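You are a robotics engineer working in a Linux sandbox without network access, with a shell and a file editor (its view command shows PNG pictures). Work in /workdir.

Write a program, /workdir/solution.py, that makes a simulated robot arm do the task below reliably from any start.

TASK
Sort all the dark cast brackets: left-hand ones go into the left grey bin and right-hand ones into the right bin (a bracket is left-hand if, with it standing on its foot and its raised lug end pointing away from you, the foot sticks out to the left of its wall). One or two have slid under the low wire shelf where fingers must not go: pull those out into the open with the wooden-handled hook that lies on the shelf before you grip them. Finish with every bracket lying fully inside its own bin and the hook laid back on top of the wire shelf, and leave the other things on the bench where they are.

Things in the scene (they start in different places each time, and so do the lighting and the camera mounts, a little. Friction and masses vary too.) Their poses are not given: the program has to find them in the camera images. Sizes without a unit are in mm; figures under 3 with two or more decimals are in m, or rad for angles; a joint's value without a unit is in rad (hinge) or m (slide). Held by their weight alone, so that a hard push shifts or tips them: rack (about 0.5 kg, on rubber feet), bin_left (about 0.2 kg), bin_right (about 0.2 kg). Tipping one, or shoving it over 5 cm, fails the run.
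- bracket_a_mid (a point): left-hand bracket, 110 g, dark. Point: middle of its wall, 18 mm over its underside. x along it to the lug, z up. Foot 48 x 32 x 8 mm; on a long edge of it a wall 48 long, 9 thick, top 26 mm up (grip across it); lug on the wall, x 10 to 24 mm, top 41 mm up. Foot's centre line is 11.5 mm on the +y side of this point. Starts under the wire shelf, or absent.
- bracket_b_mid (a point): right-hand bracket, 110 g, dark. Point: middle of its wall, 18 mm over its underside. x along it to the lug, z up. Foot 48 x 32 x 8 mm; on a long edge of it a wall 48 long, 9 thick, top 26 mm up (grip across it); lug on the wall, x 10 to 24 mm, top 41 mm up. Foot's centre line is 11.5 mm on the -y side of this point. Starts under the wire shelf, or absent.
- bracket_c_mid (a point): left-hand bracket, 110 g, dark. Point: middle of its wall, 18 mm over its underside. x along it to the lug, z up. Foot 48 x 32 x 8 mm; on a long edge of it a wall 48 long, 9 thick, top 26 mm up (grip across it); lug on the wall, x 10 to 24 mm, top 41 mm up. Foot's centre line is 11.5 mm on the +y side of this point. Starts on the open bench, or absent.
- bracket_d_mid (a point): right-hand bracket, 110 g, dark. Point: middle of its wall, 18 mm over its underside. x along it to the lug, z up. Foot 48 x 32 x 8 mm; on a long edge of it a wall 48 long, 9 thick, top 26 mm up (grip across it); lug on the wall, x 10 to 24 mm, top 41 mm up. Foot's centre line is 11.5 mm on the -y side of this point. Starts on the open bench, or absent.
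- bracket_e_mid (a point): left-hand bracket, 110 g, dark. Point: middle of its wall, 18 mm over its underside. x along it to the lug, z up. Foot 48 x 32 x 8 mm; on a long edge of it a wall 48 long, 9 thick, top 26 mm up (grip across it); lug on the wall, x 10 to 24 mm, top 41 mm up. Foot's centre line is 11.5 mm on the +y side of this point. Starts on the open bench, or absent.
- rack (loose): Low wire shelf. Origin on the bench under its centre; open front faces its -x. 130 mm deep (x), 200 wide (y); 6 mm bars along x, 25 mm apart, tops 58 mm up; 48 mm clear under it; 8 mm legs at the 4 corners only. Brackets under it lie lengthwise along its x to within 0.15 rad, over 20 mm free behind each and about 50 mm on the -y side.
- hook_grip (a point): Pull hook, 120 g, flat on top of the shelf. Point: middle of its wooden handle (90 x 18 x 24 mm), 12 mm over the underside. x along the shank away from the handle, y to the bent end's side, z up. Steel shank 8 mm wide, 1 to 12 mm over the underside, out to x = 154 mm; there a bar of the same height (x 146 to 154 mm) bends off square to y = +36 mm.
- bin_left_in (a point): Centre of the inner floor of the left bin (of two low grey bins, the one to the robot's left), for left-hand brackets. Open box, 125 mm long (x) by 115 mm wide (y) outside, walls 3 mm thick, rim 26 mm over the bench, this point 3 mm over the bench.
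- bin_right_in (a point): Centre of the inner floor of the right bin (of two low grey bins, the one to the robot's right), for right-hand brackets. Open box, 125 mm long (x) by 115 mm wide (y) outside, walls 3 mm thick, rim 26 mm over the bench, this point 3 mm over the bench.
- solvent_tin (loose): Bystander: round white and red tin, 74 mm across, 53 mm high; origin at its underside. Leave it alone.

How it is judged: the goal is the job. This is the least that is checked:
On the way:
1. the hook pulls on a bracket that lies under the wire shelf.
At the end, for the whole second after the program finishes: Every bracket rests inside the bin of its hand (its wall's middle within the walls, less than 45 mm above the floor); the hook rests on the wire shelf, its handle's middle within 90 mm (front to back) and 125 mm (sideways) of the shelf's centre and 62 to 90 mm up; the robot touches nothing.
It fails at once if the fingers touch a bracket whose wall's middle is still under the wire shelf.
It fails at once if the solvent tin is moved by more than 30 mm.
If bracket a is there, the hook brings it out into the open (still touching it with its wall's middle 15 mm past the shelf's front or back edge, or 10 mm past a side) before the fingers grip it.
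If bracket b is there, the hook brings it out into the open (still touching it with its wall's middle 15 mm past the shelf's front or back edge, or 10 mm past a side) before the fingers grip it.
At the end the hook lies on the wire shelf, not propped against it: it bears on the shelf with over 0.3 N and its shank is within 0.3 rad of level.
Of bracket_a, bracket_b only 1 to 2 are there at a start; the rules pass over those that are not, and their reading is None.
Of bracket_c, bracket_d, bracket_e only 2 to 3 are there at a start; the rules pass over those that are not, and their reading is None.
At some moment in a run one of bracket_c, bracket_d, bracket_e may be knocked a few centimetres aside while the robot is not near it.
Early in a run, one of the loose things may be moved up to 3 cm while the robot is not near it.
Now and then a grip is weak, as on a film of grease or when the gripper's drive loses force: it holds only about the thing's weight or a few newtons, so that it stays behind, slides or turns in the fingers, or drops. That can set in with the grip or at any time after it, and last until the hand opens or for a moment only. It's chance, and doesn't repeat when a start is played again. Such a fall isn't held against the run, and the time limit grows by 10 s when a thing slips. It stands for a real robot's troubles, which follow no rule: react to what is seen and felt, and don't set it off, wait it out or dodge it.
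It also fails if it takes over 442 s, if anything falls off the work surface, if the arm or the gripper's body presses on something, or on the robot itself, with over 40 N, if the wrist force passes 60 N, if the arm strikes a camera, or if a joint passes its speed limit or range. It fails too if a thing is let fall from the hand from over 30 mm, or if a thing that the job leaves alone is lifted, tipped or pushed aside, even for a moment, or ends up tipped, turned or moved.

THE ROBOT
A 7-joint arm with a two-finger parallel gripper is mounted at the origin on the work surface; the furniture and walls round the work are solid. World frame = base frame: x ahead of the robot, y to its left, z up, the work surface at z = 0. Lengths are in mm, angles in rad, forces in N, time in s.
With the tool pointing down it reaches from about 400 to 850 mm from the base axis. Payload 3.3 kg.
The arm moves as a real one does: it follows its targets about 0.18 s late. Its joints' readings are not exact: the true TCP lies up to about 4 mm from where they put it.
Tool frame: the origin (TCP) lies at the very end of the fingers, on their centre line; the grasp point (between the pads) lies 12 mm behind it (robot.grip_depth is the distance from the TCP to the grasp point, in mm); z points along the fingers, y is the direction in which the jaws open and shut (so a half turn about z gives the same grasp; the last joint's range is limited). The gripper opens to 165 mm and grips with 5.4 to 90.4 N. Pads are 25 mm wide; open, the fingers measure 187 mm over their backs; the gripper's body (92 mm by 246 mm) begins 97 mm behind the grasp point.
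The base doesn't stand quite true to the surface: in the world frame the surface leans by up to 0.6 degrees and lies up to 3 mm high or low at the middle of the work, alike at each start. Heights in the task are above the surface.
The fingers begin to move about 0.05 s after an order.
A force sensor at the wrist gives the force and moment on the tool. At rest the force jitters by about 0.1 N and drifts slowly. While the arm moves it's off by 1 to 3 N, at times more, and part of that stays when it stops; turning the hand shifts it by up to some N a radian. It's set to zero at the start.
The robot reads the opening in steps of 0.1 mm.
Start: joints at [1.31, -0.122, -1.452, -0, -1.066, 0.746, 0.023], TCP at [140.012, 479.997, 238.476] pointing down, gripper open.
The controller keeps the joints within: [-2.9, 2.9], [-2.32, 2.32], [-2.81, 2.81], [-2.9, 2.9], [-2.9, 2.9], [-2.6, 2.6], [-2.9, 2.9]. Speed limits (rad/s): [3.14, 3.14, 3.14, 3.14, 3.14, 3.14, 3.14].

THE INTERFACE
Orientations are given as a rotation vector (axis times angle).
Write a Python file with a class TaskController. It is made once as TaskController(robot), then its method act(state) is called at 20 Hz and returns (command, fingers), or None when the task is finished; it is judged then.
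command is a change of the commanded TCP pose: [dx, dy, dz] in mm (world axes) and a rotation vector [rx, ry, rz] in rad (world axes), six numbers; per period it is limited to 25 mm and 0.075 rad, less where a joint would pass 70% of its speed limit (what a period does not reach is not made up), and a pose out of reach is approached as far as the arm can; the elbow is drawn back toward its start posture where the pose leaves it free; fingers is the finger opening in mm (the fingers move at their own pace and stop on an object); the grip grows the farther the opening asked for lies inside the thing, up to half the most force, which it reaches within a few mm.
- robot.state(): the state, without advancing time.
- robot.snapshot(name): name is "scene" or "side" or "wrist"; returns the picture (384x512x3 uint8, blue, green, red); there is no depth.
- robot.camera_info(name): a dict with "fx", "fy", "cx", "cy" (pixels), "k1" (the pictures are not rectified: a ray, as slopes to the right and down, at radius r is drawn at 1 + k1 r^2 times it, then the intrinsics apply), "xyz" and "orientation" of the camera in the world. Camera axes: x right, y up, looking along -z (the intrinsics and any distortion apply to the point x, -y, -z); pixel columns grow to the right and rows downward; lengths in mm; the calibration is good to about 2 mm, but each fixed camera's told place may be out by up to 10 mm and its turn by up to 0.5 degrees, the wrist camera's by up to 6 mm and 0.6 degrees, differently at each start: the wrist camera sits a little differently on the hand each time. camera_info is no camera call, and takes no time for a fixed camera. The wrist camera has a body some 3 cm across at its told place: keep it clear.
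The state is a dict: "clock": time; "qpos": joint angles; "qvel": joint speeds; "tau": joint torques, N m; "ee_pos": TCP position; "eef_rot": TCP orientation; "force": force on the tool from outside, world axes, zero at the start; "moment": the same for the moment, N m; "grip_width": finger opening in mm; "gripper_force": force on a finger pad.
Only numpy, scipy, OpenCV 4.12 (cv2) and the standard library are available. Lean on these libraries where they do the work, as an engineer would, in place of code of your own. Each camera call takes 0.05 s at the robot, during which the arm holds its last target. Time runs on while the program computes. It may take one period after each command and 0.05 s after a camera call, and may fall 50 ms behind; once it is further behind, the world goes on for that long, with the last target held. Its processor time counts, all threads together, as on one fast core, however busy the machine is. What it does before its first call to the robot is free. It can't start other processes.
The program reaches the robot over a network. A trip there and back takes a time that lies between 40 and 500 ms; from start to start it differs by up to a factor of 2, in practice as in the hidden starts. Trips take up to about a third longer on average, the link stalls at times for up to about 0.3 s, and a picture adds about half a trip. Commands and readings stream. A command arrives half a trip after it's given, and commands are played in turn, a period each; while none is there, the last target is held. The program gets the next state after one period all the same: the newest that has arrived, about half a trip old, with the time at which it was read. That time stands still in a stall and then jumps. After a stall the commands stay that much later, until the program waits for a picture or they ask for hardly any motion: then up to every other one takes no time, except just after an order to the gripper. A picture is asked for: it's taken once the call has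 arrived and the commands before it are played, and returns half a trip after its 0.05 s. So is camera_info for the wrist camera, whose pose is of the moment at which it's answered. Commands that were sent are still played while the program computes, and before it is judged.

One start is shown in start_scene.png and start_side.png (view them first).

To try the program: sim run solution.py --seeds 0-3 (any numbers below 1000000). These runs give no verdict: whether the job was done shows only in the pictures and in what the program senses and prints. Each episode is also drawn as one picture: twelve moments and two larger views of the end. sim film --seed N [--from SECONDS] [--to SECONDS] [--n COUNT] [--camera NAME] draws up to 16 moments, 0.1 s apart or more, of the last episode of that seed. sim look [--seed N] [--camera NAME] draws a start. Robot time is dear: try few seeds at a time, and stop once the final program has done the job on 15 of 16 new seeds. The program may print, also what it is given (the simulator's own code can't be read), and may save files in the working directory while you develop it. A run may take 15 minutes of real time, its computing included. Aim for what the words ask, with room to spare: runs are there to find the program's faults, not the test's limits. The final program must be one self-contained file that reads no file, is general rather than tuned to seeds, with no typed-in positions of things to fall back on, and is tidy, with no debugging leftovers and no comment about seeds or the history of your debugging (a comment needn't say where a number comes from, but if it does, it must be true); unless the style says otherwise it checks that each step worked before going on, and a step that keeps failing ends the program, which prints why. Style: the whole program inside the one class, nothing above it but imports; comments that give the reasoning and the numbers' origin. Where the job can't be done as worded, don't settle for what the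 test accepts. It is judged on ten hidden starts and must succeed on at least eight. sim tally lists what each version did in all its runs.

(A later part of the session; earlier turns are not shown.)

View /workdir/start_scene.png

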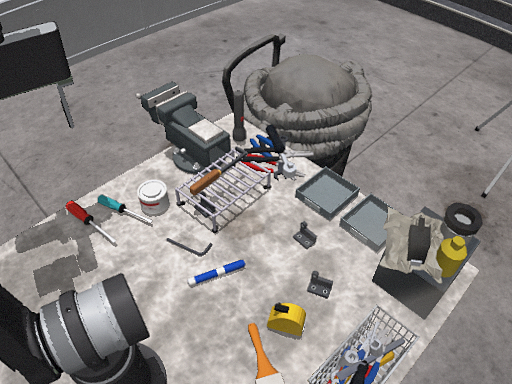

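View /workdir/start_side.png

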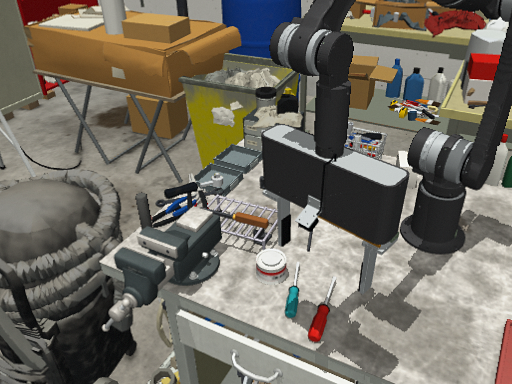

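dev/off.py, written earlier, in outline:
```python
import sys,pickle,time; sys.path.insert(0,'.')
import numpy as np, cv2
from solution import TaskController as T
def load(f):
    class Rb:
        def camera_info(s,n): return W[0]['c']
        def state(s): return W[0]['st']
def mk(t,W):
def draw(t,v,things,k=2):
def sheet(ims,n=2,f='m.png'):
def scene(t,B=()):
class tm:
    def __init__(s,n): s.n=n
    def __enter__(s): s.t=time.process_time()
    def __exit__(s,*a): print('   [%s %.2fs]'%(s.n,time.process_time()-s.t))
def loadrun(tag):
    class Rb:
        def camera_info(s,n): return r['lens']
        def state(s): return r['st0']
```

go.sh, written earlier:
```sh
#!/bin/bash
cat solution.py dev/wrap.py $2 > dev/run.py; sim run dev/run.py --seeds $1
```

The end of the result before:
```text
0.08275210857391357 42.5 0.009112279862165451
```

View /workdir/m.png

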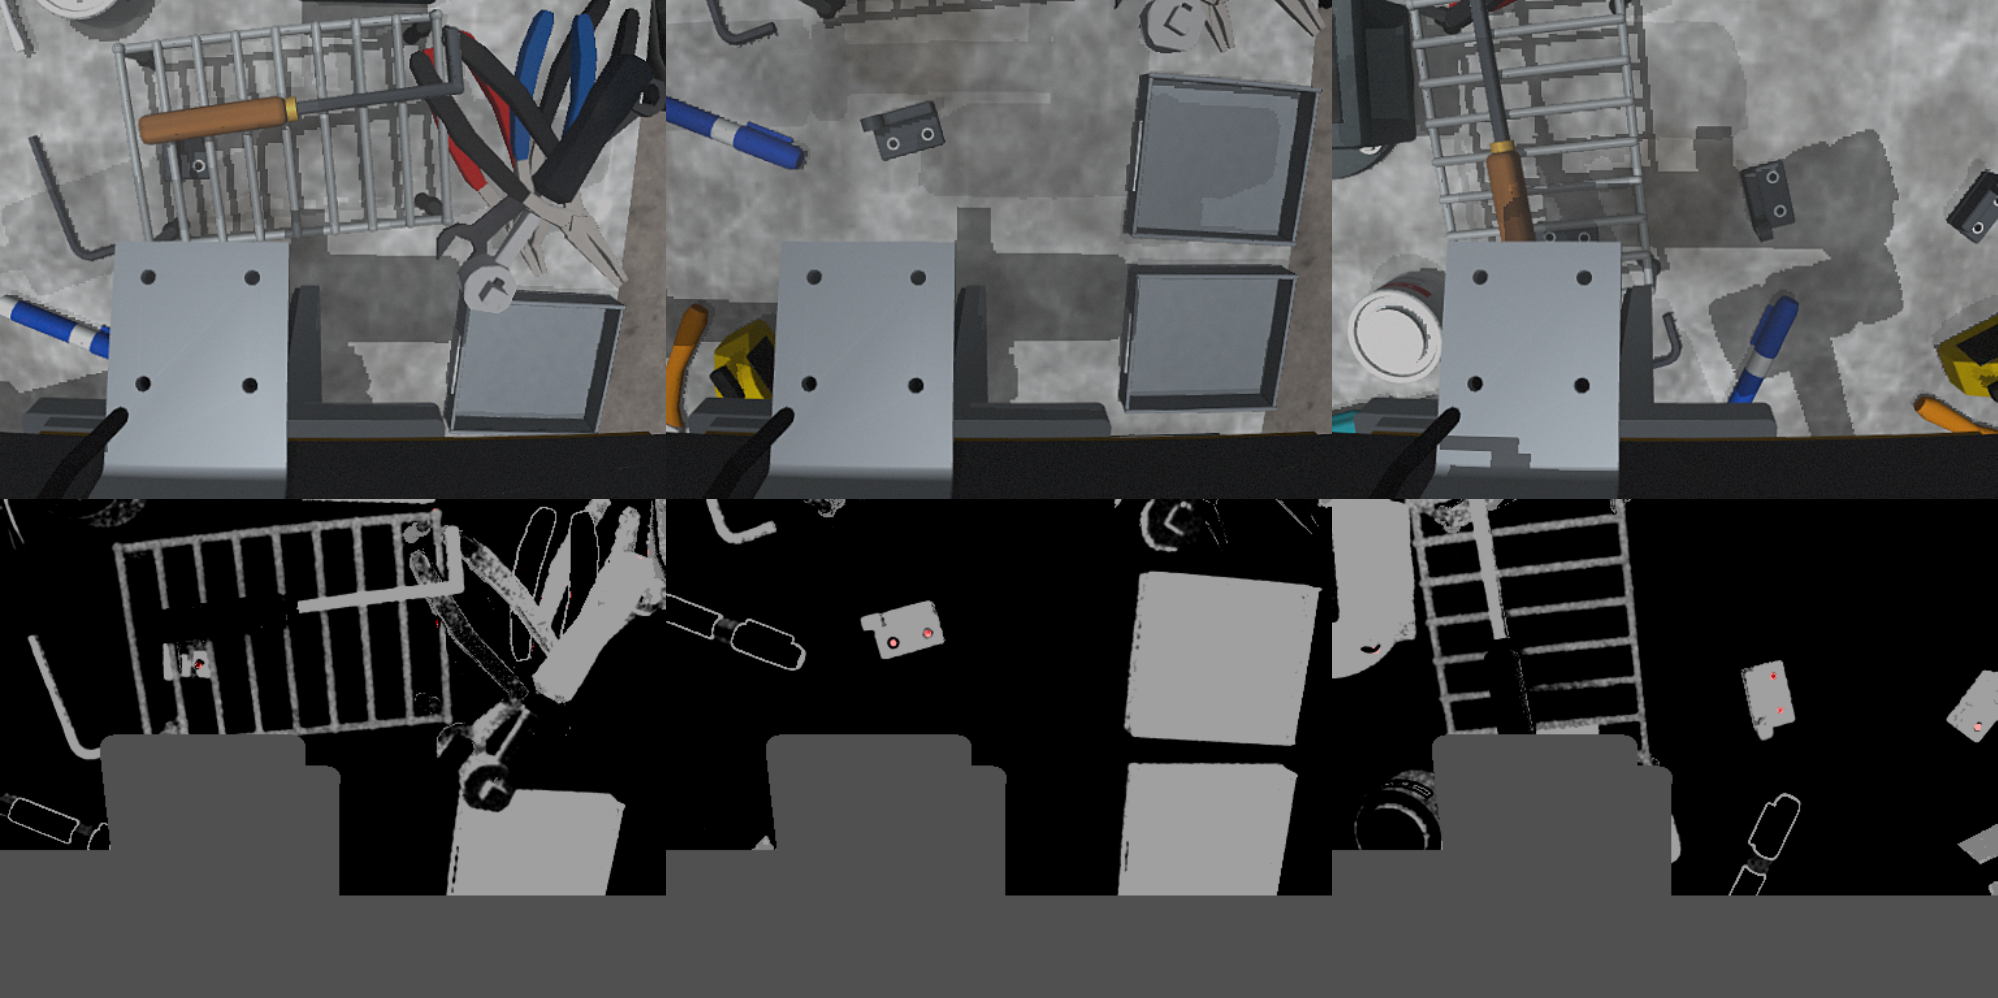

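```bash
cd /workdir && cat > dev/fp.py <<'EOF'

_B2=TaskController
class TaskController(_B2):
    def do_job(s):
        yield from s.pause(1.5)
        s.target = s.target + s.lag()
        views = s.calibrate((yield from s.take_pictures(s.SURVEY)))
        s.bins_view = views[-1]; s.find_bins(views[-1:]); s.find_shelf(views); s.find_hook(views)
        o,h=s.open_and_hidden(views); s.say('%d open %d hidden blue %.3f dark %.0f'%(len(o),len(h),s.steel_blue,s.too_dark))
        yield from s.inspect(o[0].pose)
        o,h=yield from s.look_at_shelf()
        s.say('hidden %s'%[(b.pose[:2].round(),round(b.inside,2),round(b.around,2)) for b in h])
EOF
dev/go.sh 102,103,200-207 dev/fp.py | grep -v "peaks\|printed\|drawn\|shelf \[\|hook \["
```

```text
seed 102: ran (48.98 s, 8.21 s of it while the program computed)
    tag 1799 [138.99220082 479.56128939 235.86864463]
    mount [-1.9 -0.9  3.2] [ 7.5  1.7 -0.4]
      23.9 s  3 open 1 hidden blue 0.101 dark 42
      35.1 s  bracket at [528.  -3.]: right-hand, standing (fit 0.83, lead 262)
      44.5 s  hidden [(array([383., 228.]), np.float64(0.87), np.float64(-1.0))]
      44.5 s  done: 0 left-hand and 0 right-hand brackets sorted
seed 103: ran (52.44 s, 10.5 s of it while the program computed)
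    tag 6844 [138.98797338 479.55515478 235.85749282]
    mount [ 2.   3.9 -1.6] [ 2.7 -2.8  4.5]
      24.1 s  2 open 0 hidden blue 0.083 dark 42
      37.6 s  bracket at [423.  58.]: left-hand, standing (fit 0.58, lead 268)
      47.9 s  hidden [(array([385., 205.]), np.float64(0.5), np.float64(-1.0))]
      47.9 s  done: 0 left-hand and 0 right-hand brackets sorted
seed 200: ran (53.28 s, 8.65 s of it while the program computed)
    tag 6133 [138.9897275  479.55778707 235.8635132 ]
    mount [-1.1 -0.8 -0.2] [-1.4  1.5 -3.8]
      24.6 s  3 open 2 hidden blue 0.116 dark 54
      36.9 s  bracket at [507. -45.]: left-hand, standing (fit 0.83, lead 274)
      48.3 s  hidden [(array([399., 213.]), np.float64(0.93), np.float64(-1.0)), (array([487., 214.]), np.float64(0.84), np.float64(-1.0))]
      48.3 s  done: 0 left-hand and 0 right-hand brackets sorted
seed 201: ran (49.89 s, 8.93 s of it while the program computed)
    tag 3696 [138.98995617 479.56029258 235.86923258]
    mount [ 0.4 -0.8 -0.4] [ 9.   0.3 13.1]
      23.5 s  2 open 1 hidden blue 0.099 dark 50
      35.9 s  bracket at [483. -21.]: left-hand, standing (fit 0.59, lead 214)
      45.5 s  hidden [(array([498., 233.]), np.float64(0.61), np.float64(-1.0))]
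      45.5 s  done: 0 left-hand and 0 right-hand brackets sorted
seed 202: ran (52.54 s, 9.05 s of it while the program computed)
    tag 2675 [138.98789834 479.55602098 235.86200769]
    mount [ 5.9 -3.3  0.4] [8.4 3.5 1.4]
      24.2 s  3 open 2 hidden blue 0.131 dark 47
      37.5 s  bracket at [ 414. -106.]: left-hand, standing (fit 0.83, lead 145)
      48.1 s  hidden [(array([387., 221.]), np.float64(0.86), np.float64(-1.0))]
      48.1 s  done: 0 left-hand and 0 right-hand brackets sorted
seed 203: ran (52.34 s, 10.76 s of it while the program computed)
    tag 24432 [138.99061838 479.56116393 235.86929166]
    mount [2.8 2.4 2.6] [-0.   6.4  4.4]
      23.3 s  2 open 1 hidden blue 0.080 dark 56
      37.3 s  bracket at [493. -19.]: left-hand, standing (fit 0.79, lead 148)
      47.0 s  hidden [(array([392., 221.]), np.float64(0.57), np.float64(-1.0))]
      47.0 s  done: 0 left-hand and 0 right-hand brackets sorted
seed 204: ran (51.18 s, 9.35 s of it while the program computed)
    tag 7408 [138.99252873 479.5625468  235.86906345]
    mount [ 1.7 -1.4 -0.1] [ 1.7 -0.2 -0.8]
      22.4 s  3 open 1 hidden blue 0.098 dark 55
      35.5 s  bracket at [504. -19.]: left-hand, standing (fit 0.80, lead 195)
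      46.1 s  hidden [(array([494., 240.]), np.float64(0.83), np.float64(-1.0))]
      46.1 s  done: 0 left-hand and 0 right-hand brackets sorted
seed 205: ran (50.51 s, 9.03 s of it while the program computed)
    tag 3793 [138.98852413 479.55452126 235.85417293]
    mount [-4.4 -1.6 -4.3] [4.  0.2 8.1]
      24.0 s  2 open 2 hidden blue 0.123 dark 54
      35.8 s  bracket at [432.  65.]: right-hand, standing (fit 0.82, lead 264)
      46.1 s  hidden [(array([498., 207.]), np.float64(0.85), np.float64(-1.0)), (array([393., 212.]), np.float64(0.86), np.float64(-0.91))]
      46.1 s  done: 0 left-hand and 0 right-hand brackets sorted
seed 206: ran (51.11 s, 5.94 s of it while the program computed)
    tag 11482 [138.99016101 479.55822266 235.86480807]
    mount [-2.3 -0.1 -0.6] [ 3.2  0.4 -4.8]
      24.5 s  3 open 1 hidden blue 0.110 dark 46
      37.0 s  bracket at [482. -29.]: right-hand, standing (fit 0.81, lead 244)
      47.7 s  hidden [(array([397., 226.]), np.float64(0.62), np.float64(-1.0))]
      47.7 s  done: 0 left-hand and 0 right-hand brackets sorted
seed 207: ran (49.06 s, 8.94 s of it while the program computed)
    tag 9496 [138.990807   479.55813534 235.86500796]
    mount [-1.9 -3.2 -2.3] [2.4 8.8 9.2]
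      22.8 s  2 open 2 hidden blue 0.107 dark 43
      34.9 s  bracket at [490. -21.]: left-hand, standing (fit 0.83, lead 252)
      44.6 s  hidden [(array([488., 226.]), np.float64(0.88), np.float64(-0.98)), (array([386., 219.]), np.float64(0.88), np.float64(-0.94))]
      44.6 s  done: 0 left-hand and 0 right-hand brackets sorted
10 run
```

```bash
cd /workdir && cat > dev/t11.py <<'EOF'
from off import *
rows=[]
for tag in sys.argv[1:]:
    t,V,r=loadrun(tag); t.find_bins(V[5:6]); t.find_shelf(V[:6]); t.find_hook(V[:6]); o,h0=t.open_and_hidden(V[:6])
    B=t.find_brackets(V[6:9],o[0].pose); B.sort(key=lambda b:np.linalg.norm(b.pose[:2]-o[0].pose[:2]))
    S=V[-4:]; t.find_shelf(S); t.find_hook(S); o,h=t.open_and_hidden(S)
    print(tag,t.steel_blue,[(b.pose[:2],round(b.inside,2),round(b.around,2)) for b in h0],[(b.pose[:2],round(b.inside,2),round(b.around,2)) for b in h])
    c=h[0].pose if tag!='2675' else max(h0,key=lambda b:b.pose[0]).pose
    rows.append(np.hstack([crop(t,v,B[:1]) for v in V[6:9]]+[crop(t,v,h,c) for v in S]))
cv2.imwrite('m.png',cv2.resize(np.vstack(rows),None,fx=.8,fy=.8))
EOF
python3 dev/t11.py 6844 3696 2675 24432
```

View /workdir/m.png

```text
6844 0.0875062346458435 [] [(array([385.05, 205.48]), np.float64(0.5), np.float64(-1.0))]
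3696 0.10967996716499329 [(array([497.94, 232.46]), np.float64(0.56), np.float64(-1.0))] [(array([497.92, 232.69]), np.float64(0.61), np.float64(-1.0))]
2675 0.13452816009521484 [(array([386.11, 220.77]), np.float64(0.87), np.float64(-1.0)), (array([563.06, 262.87]), np.float64(0.48), np.float64(-0.83))] [(array([386.87, 220.78]), np.float64(0.86), np.float64(-1.0))]
24432 0.07999999821186066 [(array([391.26, 221.13]), np.float64(0.64), np.float64(-1.0))] [(array([391.78, 220.58]), np.float64(0.57), np.float64(-1.0))]
```

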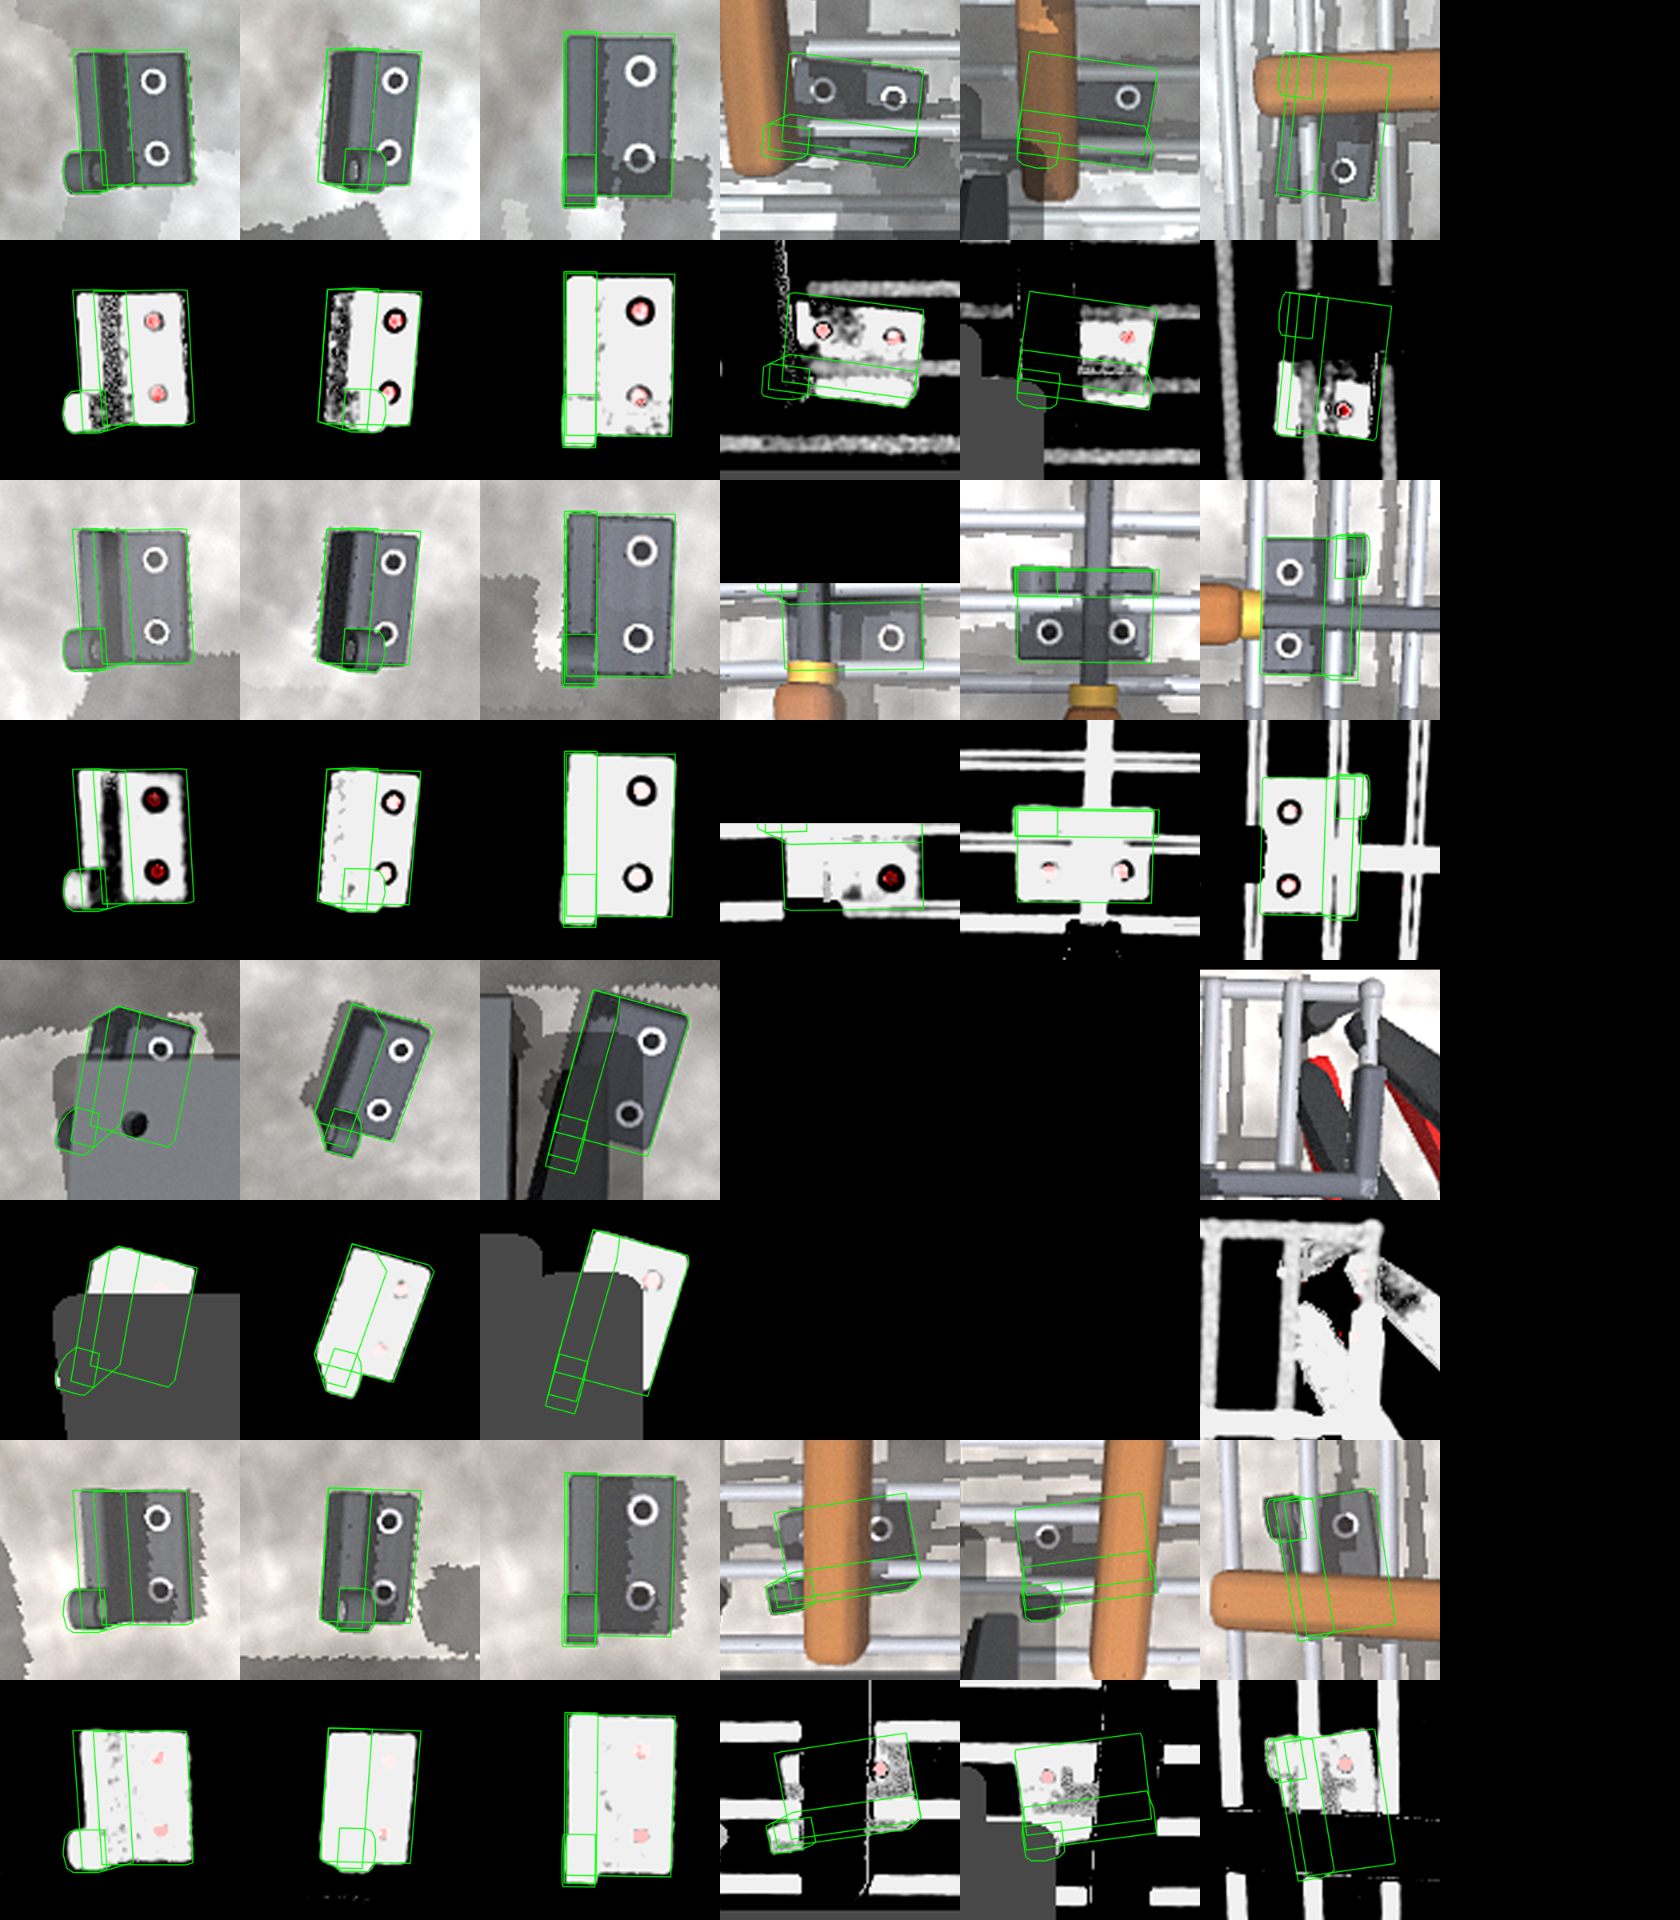

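```bash
cd /workdir && cat > dev/t12.py <<'EOF'
from off import *
orig=T.fit_bracket
def fb(s,layers,holes,starts):
    f=orig(s,layers,holes,starts); m=f.model
    hs=s.score(holes,m.holes,f.pose) if m.standing else -1
    vis=[]
    for v,e in layers:
        c=s.cover(v,m.parts,f.pose); px=s.project(v,s.out_of(f.pose,np.vstack(m.parts)))
        a=cv2.contourArea(cv2.convexHull(px.astype(np.float32))); vis.append((e[c]>0).sum()/a)
    if f.inside>0.1 and f.around<-0.3: print('     %s %4d,%4d in %.2f ar %.2f holes %5.1f val %4d vis %s'%('pair' if len(starts)==4 and all(x[0].standing for x in starts) else 'blob',*f.pose[:2],f.inside,f.around,hs,f.value,np.array(vis).round(1)))
    return f
T.fit_bracket=fb
for tag in sys.argv[1:]:
    t,V,r=loadrun(tag); t.find_bins(V[5:6]); t.find_shelf(V[:6]); t.find_hook(V[:6]); print(tag)
    for n,S in (('six',V[:6]),('four',V[:4]),('shelf',V[-4:])):
        print('  ',n); t.find_shelf(S); t.find_hook(S); t.find_brackets(S)
EOF
python3 dev/t12.py 1799 6844 6133 3696 2675 24432 7408 3793 11482 9496
```

```bash
cd /workdir && cat > dev/t13.py <<'EOF'
from off import *
t,V,r=loadrun('1799')
ims=[]
for v in V[3:6]:
    im=cv2.resize(np.clip(v.image*1.6,0,255).astype(np.uint8),None,fx=1.6,fy=1.6)
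    for x in range(350,751,50):
        for y in range(-350,-99,50):
            u=t.project(v,np.array([[x,y,0.]]))[0]*1.6
            if (u>0).all() and u[0]<820 and u[1]<600: cv2.circle(im,tuple(u.astype(int)),2,(0,0,255),-1); cv2.putText(im,'%d,%d'%(x,y),tuple(u.astype(int)),0,.35,(0,255,0))
    ims.append(im)
sheet(ims,2)
EOF
python3 dev/t13.py
```

View /workdir/m.png

```text
1799
   six
     pair  420,  56 in 0.83 ar -1.00 holes 144.2 val 7099 vis [0.  0.9 0.9 0.9 0.8 0. ]
     pair  527,  -3 in 0.86 ar -0.84 holes 138.2 val 7408 vis [0.5 0.9 0.9 0.6 0.8 0. ]
     pair  415,-116 in 0.85 ar -0.92 holes 108.0 val 5786 vis [0.  0.  0.7 0.9 0.9 0.1]
     pair  382, 228 in 0.86 ar -0.94 holes  10.9 val  484 vis [0.2 0.  0.  0.  0.  0. ]
     pair  575, 260 in 0.37 ar -0.67 holes   0.0 val  618 vis [0.5 0.  0.1 0.  0.  0. ]
   four
     pair  420,  56 in 0.83 ar -1.00 holes 117.2 val 5617 vis [0.  0.9 0.9 0.9]
     pair  527,  -2 in 0.85 ar -0.80 holes  94.0 val 5666 vis [0.5 0.9 0.9 0.6]
     pair  415,-115 in 0.83 ar -1.00 holes  71.5 val 3480 vis [0.  0.  0.7 0.9]
     blob  551,-158 in 0.49 ar -0.64 holes  -1.0 val  488 vis [0.  0.5 0.  0. ]
     pair  382, 228 in 0.86 ar -0.94 holes  10.9 val  483 vis [0.2 0.  0.  0. ]
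     blob  616, 132 in 0.66 ar -0.38 holes   0.0 val 2361 vis [0.8 0.5 0.  0. ]
     pair  558, 269 in 0.36 ar -0.68 holes   0.0 val  459 vis [0.3 0.  0.1 0. ]
   shelf
     pair  420,  55 in 0.82 ar -0.99 holes 125.7 val 6015 vis [0.9 0.9 0.1 0.9]
     pair  383, 227 in 0.87 ar -1.00 holes  64.0 val 1835 vis [0.3 0.2 0.3 0. ]
     pair  524,  -3 in 0.83 ar -0.99 holes  39.0 val 1819 vis [0.  0.  0.  0.9]
     blob  486,-117 in 0.99 ar -0.62 holes   0.0 val 1045 vis [0.  0.  0.  0.6]
     blob  454,-128 in 0.74 ar -0.47 holes   0.0 val  297 vis [0.  0.  0.  0.1]
6844
   six
     pair  423,  57 in 0.61 ar -1.00 holes 118.7 val 5169 vis [0.  0.9 0.9 0.7 0.6 0. ]
     pair  422,-109 in 0.72 ar -0.99 holes  97.0 val 4286 vis [0.  0.  0.7 0.9 0.9 0. ]
     pair  384, 205 in 0.38 ar -1.00 holes   6.0 val  283 vis [0.1 0.  0.  0.1 0.  0. ]
   four
     pair  423,  57 in 0.62 ar -1.00 holes  95.8 val 4213 vis [0.  0.9 0.9 0.7]
     pair  420,-108 in 0.70 ar -1.00 holes  49.5 val 2501 vis [0.  0.  0.8 0.8]
     pair  384, 205 in 0.36 ar -1.00 holes   5.5 val  272 vis [0.1 0.  0.  0. ]
   shelf
     pair  423,  57 in 0.64 ar -1.00 holes 145.0 val 4800 vis [0.8 0.9 0.  0.9]
     pair  385, 205 in 0.50 ar -1.00 holes  42.9 val 1505 vis [0.4 0.2 0.2 0. ]
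6133
   six
     pair  486, 214 in 0.85 ar -1.00 holes  26.0 val 2440 vis [0.4 0.  0.5 0.  0.  0.3]
     pair  435,  53 in 0.82 ar -1.00 holes 139.0 val 6675 vis [0.  0.9 0.9 0.9 0.6 0. ]
     pair  505, -44 in 0.83 ar -1.00 holes 160.2 val 8336 vis [0.  0.9 0.9 1.  0.9 0.6]
     pair  418,-106 in 0.84 ar -0.91 holes 111.1 val 5076 vis [0.  0.  0.8 1.  1.  0. ]
     pair  399, 211 in 1.00 ar -1.00 holes   0.0 val  498 vis [0.3 0.  0.  0.  0.  0. ]
     pair  584, 252 in 0.41 ar -0.38 holes   0.0 val  673 vis [0.5 0.  0.  0.  0.  0. ]
   four
     pair  487, 214 in 0.81 ar -1.00 holes  24.2 val 1723 vis [0.4 0.  0.5 0. ]
     pair  434,  53 in 0.82 ar -1.00 holes 120.2 val 5637 vis [0.  0.9 0.9 0.9]
     pair  505, -44 in 0.83 ar -1.00 holes 110.5 val 5355 vis [0.  0.9 0.9 1. ]
     pair  418,-106 in 0.85 ar -1.00 holes  71.0 val 3196 vis [0.  0.  0.8 1. ]
     pair  399, 211 in 1.00 ar -1.00 holes   0.0 val  498 vis [0.3 0.  0.  0. ]
     blob  616, 132 in 0.64 ar -0.41 holes   0.0 val 2310 vis [0.8 0.5 0.  0. ]
     blob  536,-230 in 0.74 ar -0.45 holes  -1.0 val 1038 vis [0.  0.  0.  0.5]
   shelf
     pair  434,  52 in 0.81 ar -0.97 holes 156.1 val 6496 vis [0.9 0.9 0.3 0.9]
     pair  506, -44 in 0.82 ar -1.00 holes  36.9 val 2409 vis [0.3 0.  0.  0.9]
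     pair  398, 213 in 0.93 ar -1.00 holes  22.7 val 2268 vis [0.5 0.2 0.3 0. ]
     pair  487, 214 in 0.84 ar -1.00 holes  17.1 val 2735 vis [0.4 0.4 0.4 0. ]
     blob  483,-125 in 0.96 ar -0.70 holes  -1.0 val  532 vis [0.  0.  0.  0.3]
     pair  578, 228 in 0.52 ar -0.42 holes   0.1 val  490 vis [0.  0.  0.2 0. ]
     blob  621, 134 in 0.60 ar -0.35 holes  -1.0 val 3573 vis [0.  0.  0.7 0.9]
     blob  426,-102 in 0.51 ar -0.46 holes  -1.0 val  204 vis [0.  0.  0.  0.1]
3696
   six
     pair  498, 232 in 0.56 ar -1.00 holes  73.9 val 1562 vis [0.4 0.  0.3 0.  0.  0.2]
     pair  482, -21 in 0.72 ar -0.98 holes 152.8 val 6529 vis [0.  0.9 0.9 0.8 0.9 0.1]
     pair  398, 208 in 0.39 ar -1.00 holes  19.1 val  403 vis [0.1 0.  0.2 0.  0.  0. ]
     pair  427,-152 in 0.76 ar -1.00 holes  53.7 val 2016 vis [0.  0.  0.  0.9 0.  0.3]
     pair  398, 205 in 0.31 ar -1.00 holes  18.1 val  341 vis [0.1 0.  0.2 0.  0.  0. ]
   four
     pair  498, 232 in 0.54 ar -1.00 holes  60.6 val 1225 vis [0.4 0.  0.3 0. ]
     pair  482, -21 in 0.73 ar -0.98 holes 110.5 val 4739 vis [0.  0.9 0.9 0.8]
     pair  398, 208 in 0.39 ar -1.00 holes  19.1 val  403 vis [0.1 0.  0.2 0. ]
     pair  427,-152 in 0.76 ar -1.00 holes  42.9 val 1597 vis [0.  0.  0.  0.9]
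     pair  408, 212 in 0.42 ar -0.96 holes   0.0 val  338 vis [0.1 0.  0.2 0. ]
     blob  555,-169 in 0.16 ar -0.49 holes  -1.0 val   62 vis [0.  0.1 0.  0. ]
   shelf
     pair  497, 232 in 0.61 ar -1.00 holes 106.1 val 2185 vis [0.2 0.4 0.3 0. ]
     pair  482, -21 in 0.73 ar -1.00 holes  86.3 val 3365 vis [0.9 0.  0.  0.8]
     pair  400, 209 in 0.37 ar -1.00 holes  45.6 val 1014 vis [0.3 0.2 0.2 0. ]
     pair  572, 229 in 0.20 ar -0.73 holes   0.0 val  146 vis [0.  0.  0.2 0. ]
     blob  548,-144 in 0.13 ar -0.55 holes  -1.0 val   50 vis [0. 0. 0. 0.]
     blob  498,-143 in 0.41 ar -0.60 holes  -1.0 val  162 vis [0.  0.  0.  0.1]
2675
   six
     pair  386, 220 in 0.87 ar -1.00 holes  50.9 val  960 vis [0.2 0.  0.2 0.  0.  0. ]
     pair  429,  66 in 0.82 ar -1.00 holes 145.6 val 6701 vis [0.  0.9 0.9 0.9 0.7 0. ]
     pair  478, -30 in 0.83 ar -1.00 holes 168.1 val 7741 vis [0.  0.8 0.9 0.9 0.9 0.4]
     pair  415,-106 in 0.82 ar -1.00 holes 122.7 val 5289 vis [0.  0.  0.9 0.9 0.9 0. ]
     pair  558, 267 in 0.45 ar -0.76 holes   0.0 val  460 vis [0.2 0.  0.2 0.  0.  0. ]
   four
     pair  386, 220 in 0.86 ar -1.00 holes  50.9 val  958 vis [0.2 0.  0.2 0. ]
     pair  429,  66 in 0.83 ar -1.00 holes 108.9 val 5258 vis [0.  0.9 0.9 0.9]
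     pair  478, -30 in 0.84 ar -1.00 holes 114.5 val 5150 vis [0.  0.8 0.9 0.9]
     pair  415,-106 in 0.83 ar -1.00 holes  78.3 val 3431 vis [0.  0.  0.9 0.9]
     pair  562, 266 in 0.48 ar -0.84 holes   1.7 val  455 vis [0.2 0.  0.1 0. ]
   shelf
     pair  468,  25 in 0.79 ar -1.00 holes 116.1 val 5957 vis [0.9 0.6 0.5 0.9]
     pair  429,  66 in 0.80 ar -1.00 holes 143.5 val 6142 vis [0.9 0.9 0.2 0.9]
     pair  386, 220 in 0.85 ar -1.00 holes  75.9 val 2138 vis [0.4 0.2 0.2 0. ]
     pair  574, 245 in 0.48 ar -0.44 holes   0.0 val  439 vis [0.  0.  0.2 0. ]
     blob  415,-108 in 0.23 ar -0.84 holes  -1.0 val   90 vis [0. 0. 0. 0.]
     pair  429,  66 in 0.80 ar -1.00 holes 143.5 val 6142 vis [0.9 0.9 0.2 0.9]
     pair  468,  25 in 0.79 ar -1.00 holes 116.1 val 5957 vis [0.9 0.6 0.5 0.9]
24432
   six
     pair  391, 221 in 0.64 ar -1.00 holes  28.0 val  593 vis [0.3 0.  0.1 0.  0.  0. ]
     pair  431,  74 in 0.73 ar -1.00 holes 127.9 val 5698 vis [0.  0.9 0.9 0.8 0.5 0. ]
     pair  493, -19 in 0.78 ar -0.98 holes 142.7 val 6897 vis [0.1 0.9 0.9 0.9 0.9 0.1]
     pair  374,-124 in 0.38 ar -0.83 holes  55.7 val 2468 vis [0.  0.  0.1 0.9 0.9 0. ]
     blob  374,-123 in 0.37 ar -0.83 holes  67.3 val 2455 vis [0.  0.  0.1 0.9 0.9 0. ]
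     pair  585, 252 in 0.31 ar -0.50 holes   0.0 val  518 vis [0.5 0.  0.1 0.  0.  0. ]
   four
     pair  391, 221 in 0.62 ar -1.00 holes  28.0 val  584 vis [0.3 0.  0.1 0. ]
     pair  431,  74 in 0.75 ar -1.00 holes 109.8 val 4798 vis [0.  0.9 0.9 0.8]
     pair  493, -19 in 0.81 ar -0.97 holes  99.0 val 5277 vis [0.1 0.9 0.9 0.9]
     pair  381,-118 in 0.18 ar -0.65 holes   0.0 val  581 vis [0.  0.  0.2 0.9]
     blob  613, 136 in 0.68 ar -0.44 holes  -1.0 val 2641 vis [0.7 0.6 0.  0. ]
     pair  585, 252 in 0.31 ar -0.50 holes   0.0 val  521 vis [0.5 0.  0.  0. ]
   shelf
     pair  493, -18 in 0.80 ar -0.86 holes  59.7 val 3607 vis [0.7 0.  0.  0.9]
     pair  431,  74 in 0.81 ar -1.00 holes 138.5 val 5791 vis [0.9 0.9 0.  0.9]
     pair  391, 220 in 0.57 ar -1.00 holes  39.1 val 1338 vis [0.2 0.2 0.3 0. ]
     blob  623, 133 in 0.64 ar -0.47 holes   0.0 val 3540 vis [0.  0.  0.7 0.7]
     blob  502,-145 in 1.00 ar -0.76 holes  -1.0 val  405 vis [0.  0.  0.  0.2]
     pair  590, 249 in 0.40 ar -0.40 holes   0.0 val  741 vis [0.  0.  0.5 0. ]
     blob  371,-124 in 0.79 ar -0.83 holes   0.0 val  315 vis [0.1 0.  0.  0. ]
7408
   six
     pair  493, 239 in 0.81 ar -1.00 holes  93.6 val 2413 vis [0.6 0.  0.5 0.  0.  0.1]
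     pair  435,  60 in 0.80 ar -1.00 holes 137.3 val 5947 vis [0.  0.9 0.9 0.9 0.5 0. ]
     pair  502, -19 in 0.80 ar -0.99 holes 172.4 val 7707 vis [0.1 0.9 0.9 0.9 0.9 0.2]
     pair  409,-129 in 0.84 ar -1.00 holes 106.0 val 4752 vis [0.  0.  0.5 0.9 0.7 0. ]
     pair  583, 255 in 0.32 ar -0.44 holes   0.0 val  632 vis [0.5 0.  0.1 0.  0.  0. ]
   four
     pair  493, 239 in 0.83 ar -1.00 holes  82.3 val 2262 vis [0.6 0.  0.5 0. ]
     pair  435,  60 in 0.82 ar -1.00 holes 116.6 val 5137 vis [0.  0.9 0.9 0.9]
     pair  502, -19 in 0.82 ar -0.99 holes 128.0 val 5574 vis [0.1 0.9 0.9 0.9]
     pair  408,-129 in 0.82 ar -1.00 holes  60.4 val 2975 vis [0.  0.  0.5 0.9]
     blob  610, 137 in 0.50 ar -0.58 holes  -1.0 val 1941 vis [0.7 0.5 0.  0. ]
     pair  583, 255 in 0.32 ar -0.45 holes   0.0 val  634 vis [0.5 0.  0.1 0. ]
   shelf
     pair  503, -19 in 0.81 ar -0.79 holes  87.4 val 3500 vis [0.5 0.  0.  0.9]
     pair  493, 239 in 0.83 ar -1.00 holes 134.7 val 3857 vis [0.3 0.6 0.5 0. ]
     pair  478,  24 in 0.83 ar -0.91 holes 153.6 val 7328 vis [0.9 0.6 0.4 0.9]
     pair  563, 244 in 0.18 ar -0.90 holes   0.0 val  224 vis [0.  0.  0.3 0. ]
     blob  472,-139 in 0.40 ar -0.55 holes  -1.0 val  161 vis [0.  0.  0.  0.1]
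     pair  478,  24 in 0.84 ar -0.98 holes 153.7 val 7323 vis [0.9 0.6 0.4 0.9]
     pair  503, -19 in 0.82 ar -1.00 holes  87.4 val 3495 vis [0.5 0.  0.  0.9]
3793
   six
     pair  497, 210 in 0.85 ar -1.00 holes  89.9 val 2359 vis [0.4 0.  0.4 0.  0.  0.3]
     pair  432,  65 in 0.80 ar -1.00 holes 144.4 val 6272 vis [0.  0.9 0.9 0.9 0.5 0. ]
     pair  521, -69 in 0.50 ar -0.92 holes 135.3 val 5736 vis [0.  0.1 0.9 0.7 0.9 0.9]
     pair  392, 211 in 0.81 ar -1.00 holes  22.6 val  460 vis [0.2 0.  0.  0.  0.  0. ]
     pair  584, 249 in 0.33 ar -0.50 holes   0.0 val  512 vis [0.5 0.  0.  0.  0.  0. ]
   four
     pair  497, 210 in 0.81 ar -1.00 holes  70.2 val 1710 vis [0.4 0.  0.4 0. ]
     pair  431,  65 in 0.80 ar -1.00 holes 126.2 val 5433 vis [0.  0.9 0.9 0.9]
     pair  521, -69 in 0.30 ar -0.86 holes  66.3 val 2134 vis [0.  0.1 0.9 0.7]
     blob  605, 138 in 0.58 ar -0.47 holes  -1.0 val 2005 vis [0.6 0.4 0.  0. ]
     pair  392, 211 in 0.81 ar -1.00 holes  22.6 val  454 vis [0.2 0.  0.  0. ]
     blob  548,-161 in 0.89 ar -0.63 holes  -1.0 val  354 vis [0.  0.2 0.  0. ]
   shelf
     pair  522, -69 in 0.80 ar -1.00 holes  21.7 val 2683 vis [0.2 0.  0.  0.9]
     pair  497, 207 in 0.85 ar -1.00 holes  71.3 val 2692 vis [0.3 0.4 0.3 0. ]
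     pair  432,  65 in 0.81 ar -1.00 holes 144.8 val 7251 vis [0.9 0.9 0.1 0.9]
     pair  392, 211 in 0.84 ar -0.92 holes  82.1 val 1965 vis [0.3 0.2 0.2 0. ]
     blob  491,-135 in 0.95 ar -0.68 holes  -1.0 val  698 vis [0.  0.  0.  0.4]
     blob  624, 135 in 0.56 ar -0.56 holes   0.0 val 3030 vis [0.  0.  0.7 0.7]
     pair  572, 236 in 0.20 ar -0.74 holes   0.0 val  254 vis [0.  0.  0.3 0. ]
     pair  522, -69 in 0.80 ar -1.00 holes  21.7 val 2683 vis [0.2 0.  0.  0.9]
     blob  491,-135 in 0.95 ar -0.68 holes  -1.0 val  699 vis [0.  0.  0.  0.4]
11482
   six
     pair  448,  56 in 0.77 ar -1.00 holes 137.0 val 5492 vis [0.  0.9 0.9 0.9 0.3 0. ]
     pair  482, -29 in 0.80 ar -0.96 holes 170.5 val 7157 vis [0.  0.7 0.9 0.9 0.9 0.4]
     pair  413,-133 in 0.79 ar -0.96 holes  86.0 val 4165 vis [0.  0.  0.4 0.9 0.6 0.1]
     pair  395, 225 in 0.74 ar -1.00 holes   8.0 val  372 vis [0.2 0.  0.  0.  0.  0. ]
   four
     pair  448,  56 in 0.78 ar -1.00 holes 119.6 val 5049 vis [0.  0.9 0.9 0.9]
     pair  482, -29 in 0.83 ar -0.94 holes 119.7 val 4921 vis [0.  0.7 0.9 0.9]
     pair  412,-132 in 0.75 ar -1.00 holes  61.9 val 2553 vis [0.  0.  0.4 0.9]
     blob  556,-161 in 0.72 ar -0.73 holes  -1.0 val  386 vis [0.  0.3 0.  0. ]
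     pair  395, 226 in 0.74 ar -1.00 holes   8.0 val  374 vis [0.2 0.  0.  0. ]
     blob  616, 133 in 0.65 ar -0.39 holes   0.0 val 2303 vis [0.8 0.5 0.  0. ]
   shelf
     pair  482, -30 in 0.77 ar -1.00 holes  94.4 val 3741 vis [0.9 0.  0.  0.9]
     pair  448,  56 in 0.78 ar -0.99 holes 151.0 val 7028 vis [0.9 0.9 0.3 0.9]
     pair  396, 226 in 0.62 ar -1.00 holes  50.0 val 1342 vis [0.3 0.1 0.2 0. ]
     blob  502,-126 in 0.98 ar -0.69 holes   0.0 val  729 vis [0.  0.  0.  0.4]
     pair  565, 241 in 0.33 ar -0.87 holes   0.0 val  279 vis [0.  0.  0.2 0. ]
9496
   six
     pair  487, 226 in 0.80 ar -0.94 holes  79.8 val 2220 vis [0.4 0.  0.4 0.  0.  0.3]
     pair  441,  58 in 0.84 ar -0.99 holes 143.9 val 6778 vis [0.  0.9 0.9 0.9 0.4 0. ]
     pair  489, -21 in 0.82 ar -0.89 holes 179.3 val 7766 vis [0.1 0.9 0.9 0.9 0.9 0.2]
     pair  392, 220 in 0.59 ar -0.91 holes   0.0 val  567 vis [0.2 0.  0.1 0.  0.  0. ]
   four
     pair  487, 225 in 0.81 ar -0.96 holes  80.5 val 1828 vis [0.4 0.  0.4 0. ]
     pair  441,  58 in 0.84 ar -0.99 holes 127.3 val 5857 vis [0.  0.9 0.9 0.9]
     pair  489, -21 in 0.82 ar -0.89 holes 123.7 val 5519 vis [0.1 0.9 0.9 0.9]
     pair  392, 220 in 0.58 ar -0.91 holes   0.0 val  567 vis [0.2 0.  0.1 0. ]
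     blob  554,-158 in 0.71 ar -0.62 holes  -1.0 val  475 vis [0.  0.4 0.  0. ]
     blob  616, 133 in 0.57 ar -0.37 holes   0.0 val 1934 vis [0.8 0.4 0.  0. ]
   shelf
     pair  489, -21 in 0.80 ar -1.00 holes  80.2 val 3625 vis [0.8 0.  0.  0.9]
     pair  487, 226 in 0.88 ar -0.98 holes 103.7 val 3006 vis [0.3 0.4 0.4 0. ]
     pair  441,  58 in 0.82 ar -0.96 holes 153.0 val 6931 vis [0.9 0.9 0.4 0.9]
     pair  385, 218 in 0.88 ar -0.94 holes  80.1 val 2365 vis [0.4 0.2 0.3 0. ]
     blob  496,-121 in 1.00 ar -0.54 holes  -1.0 val  945 vis [0.  0.  0.  0.5]
     blob  624, 135 in 0.51 ar -0.33 holes   0.0 val 3059 vis [0.  0.  0.7 0.8]
```

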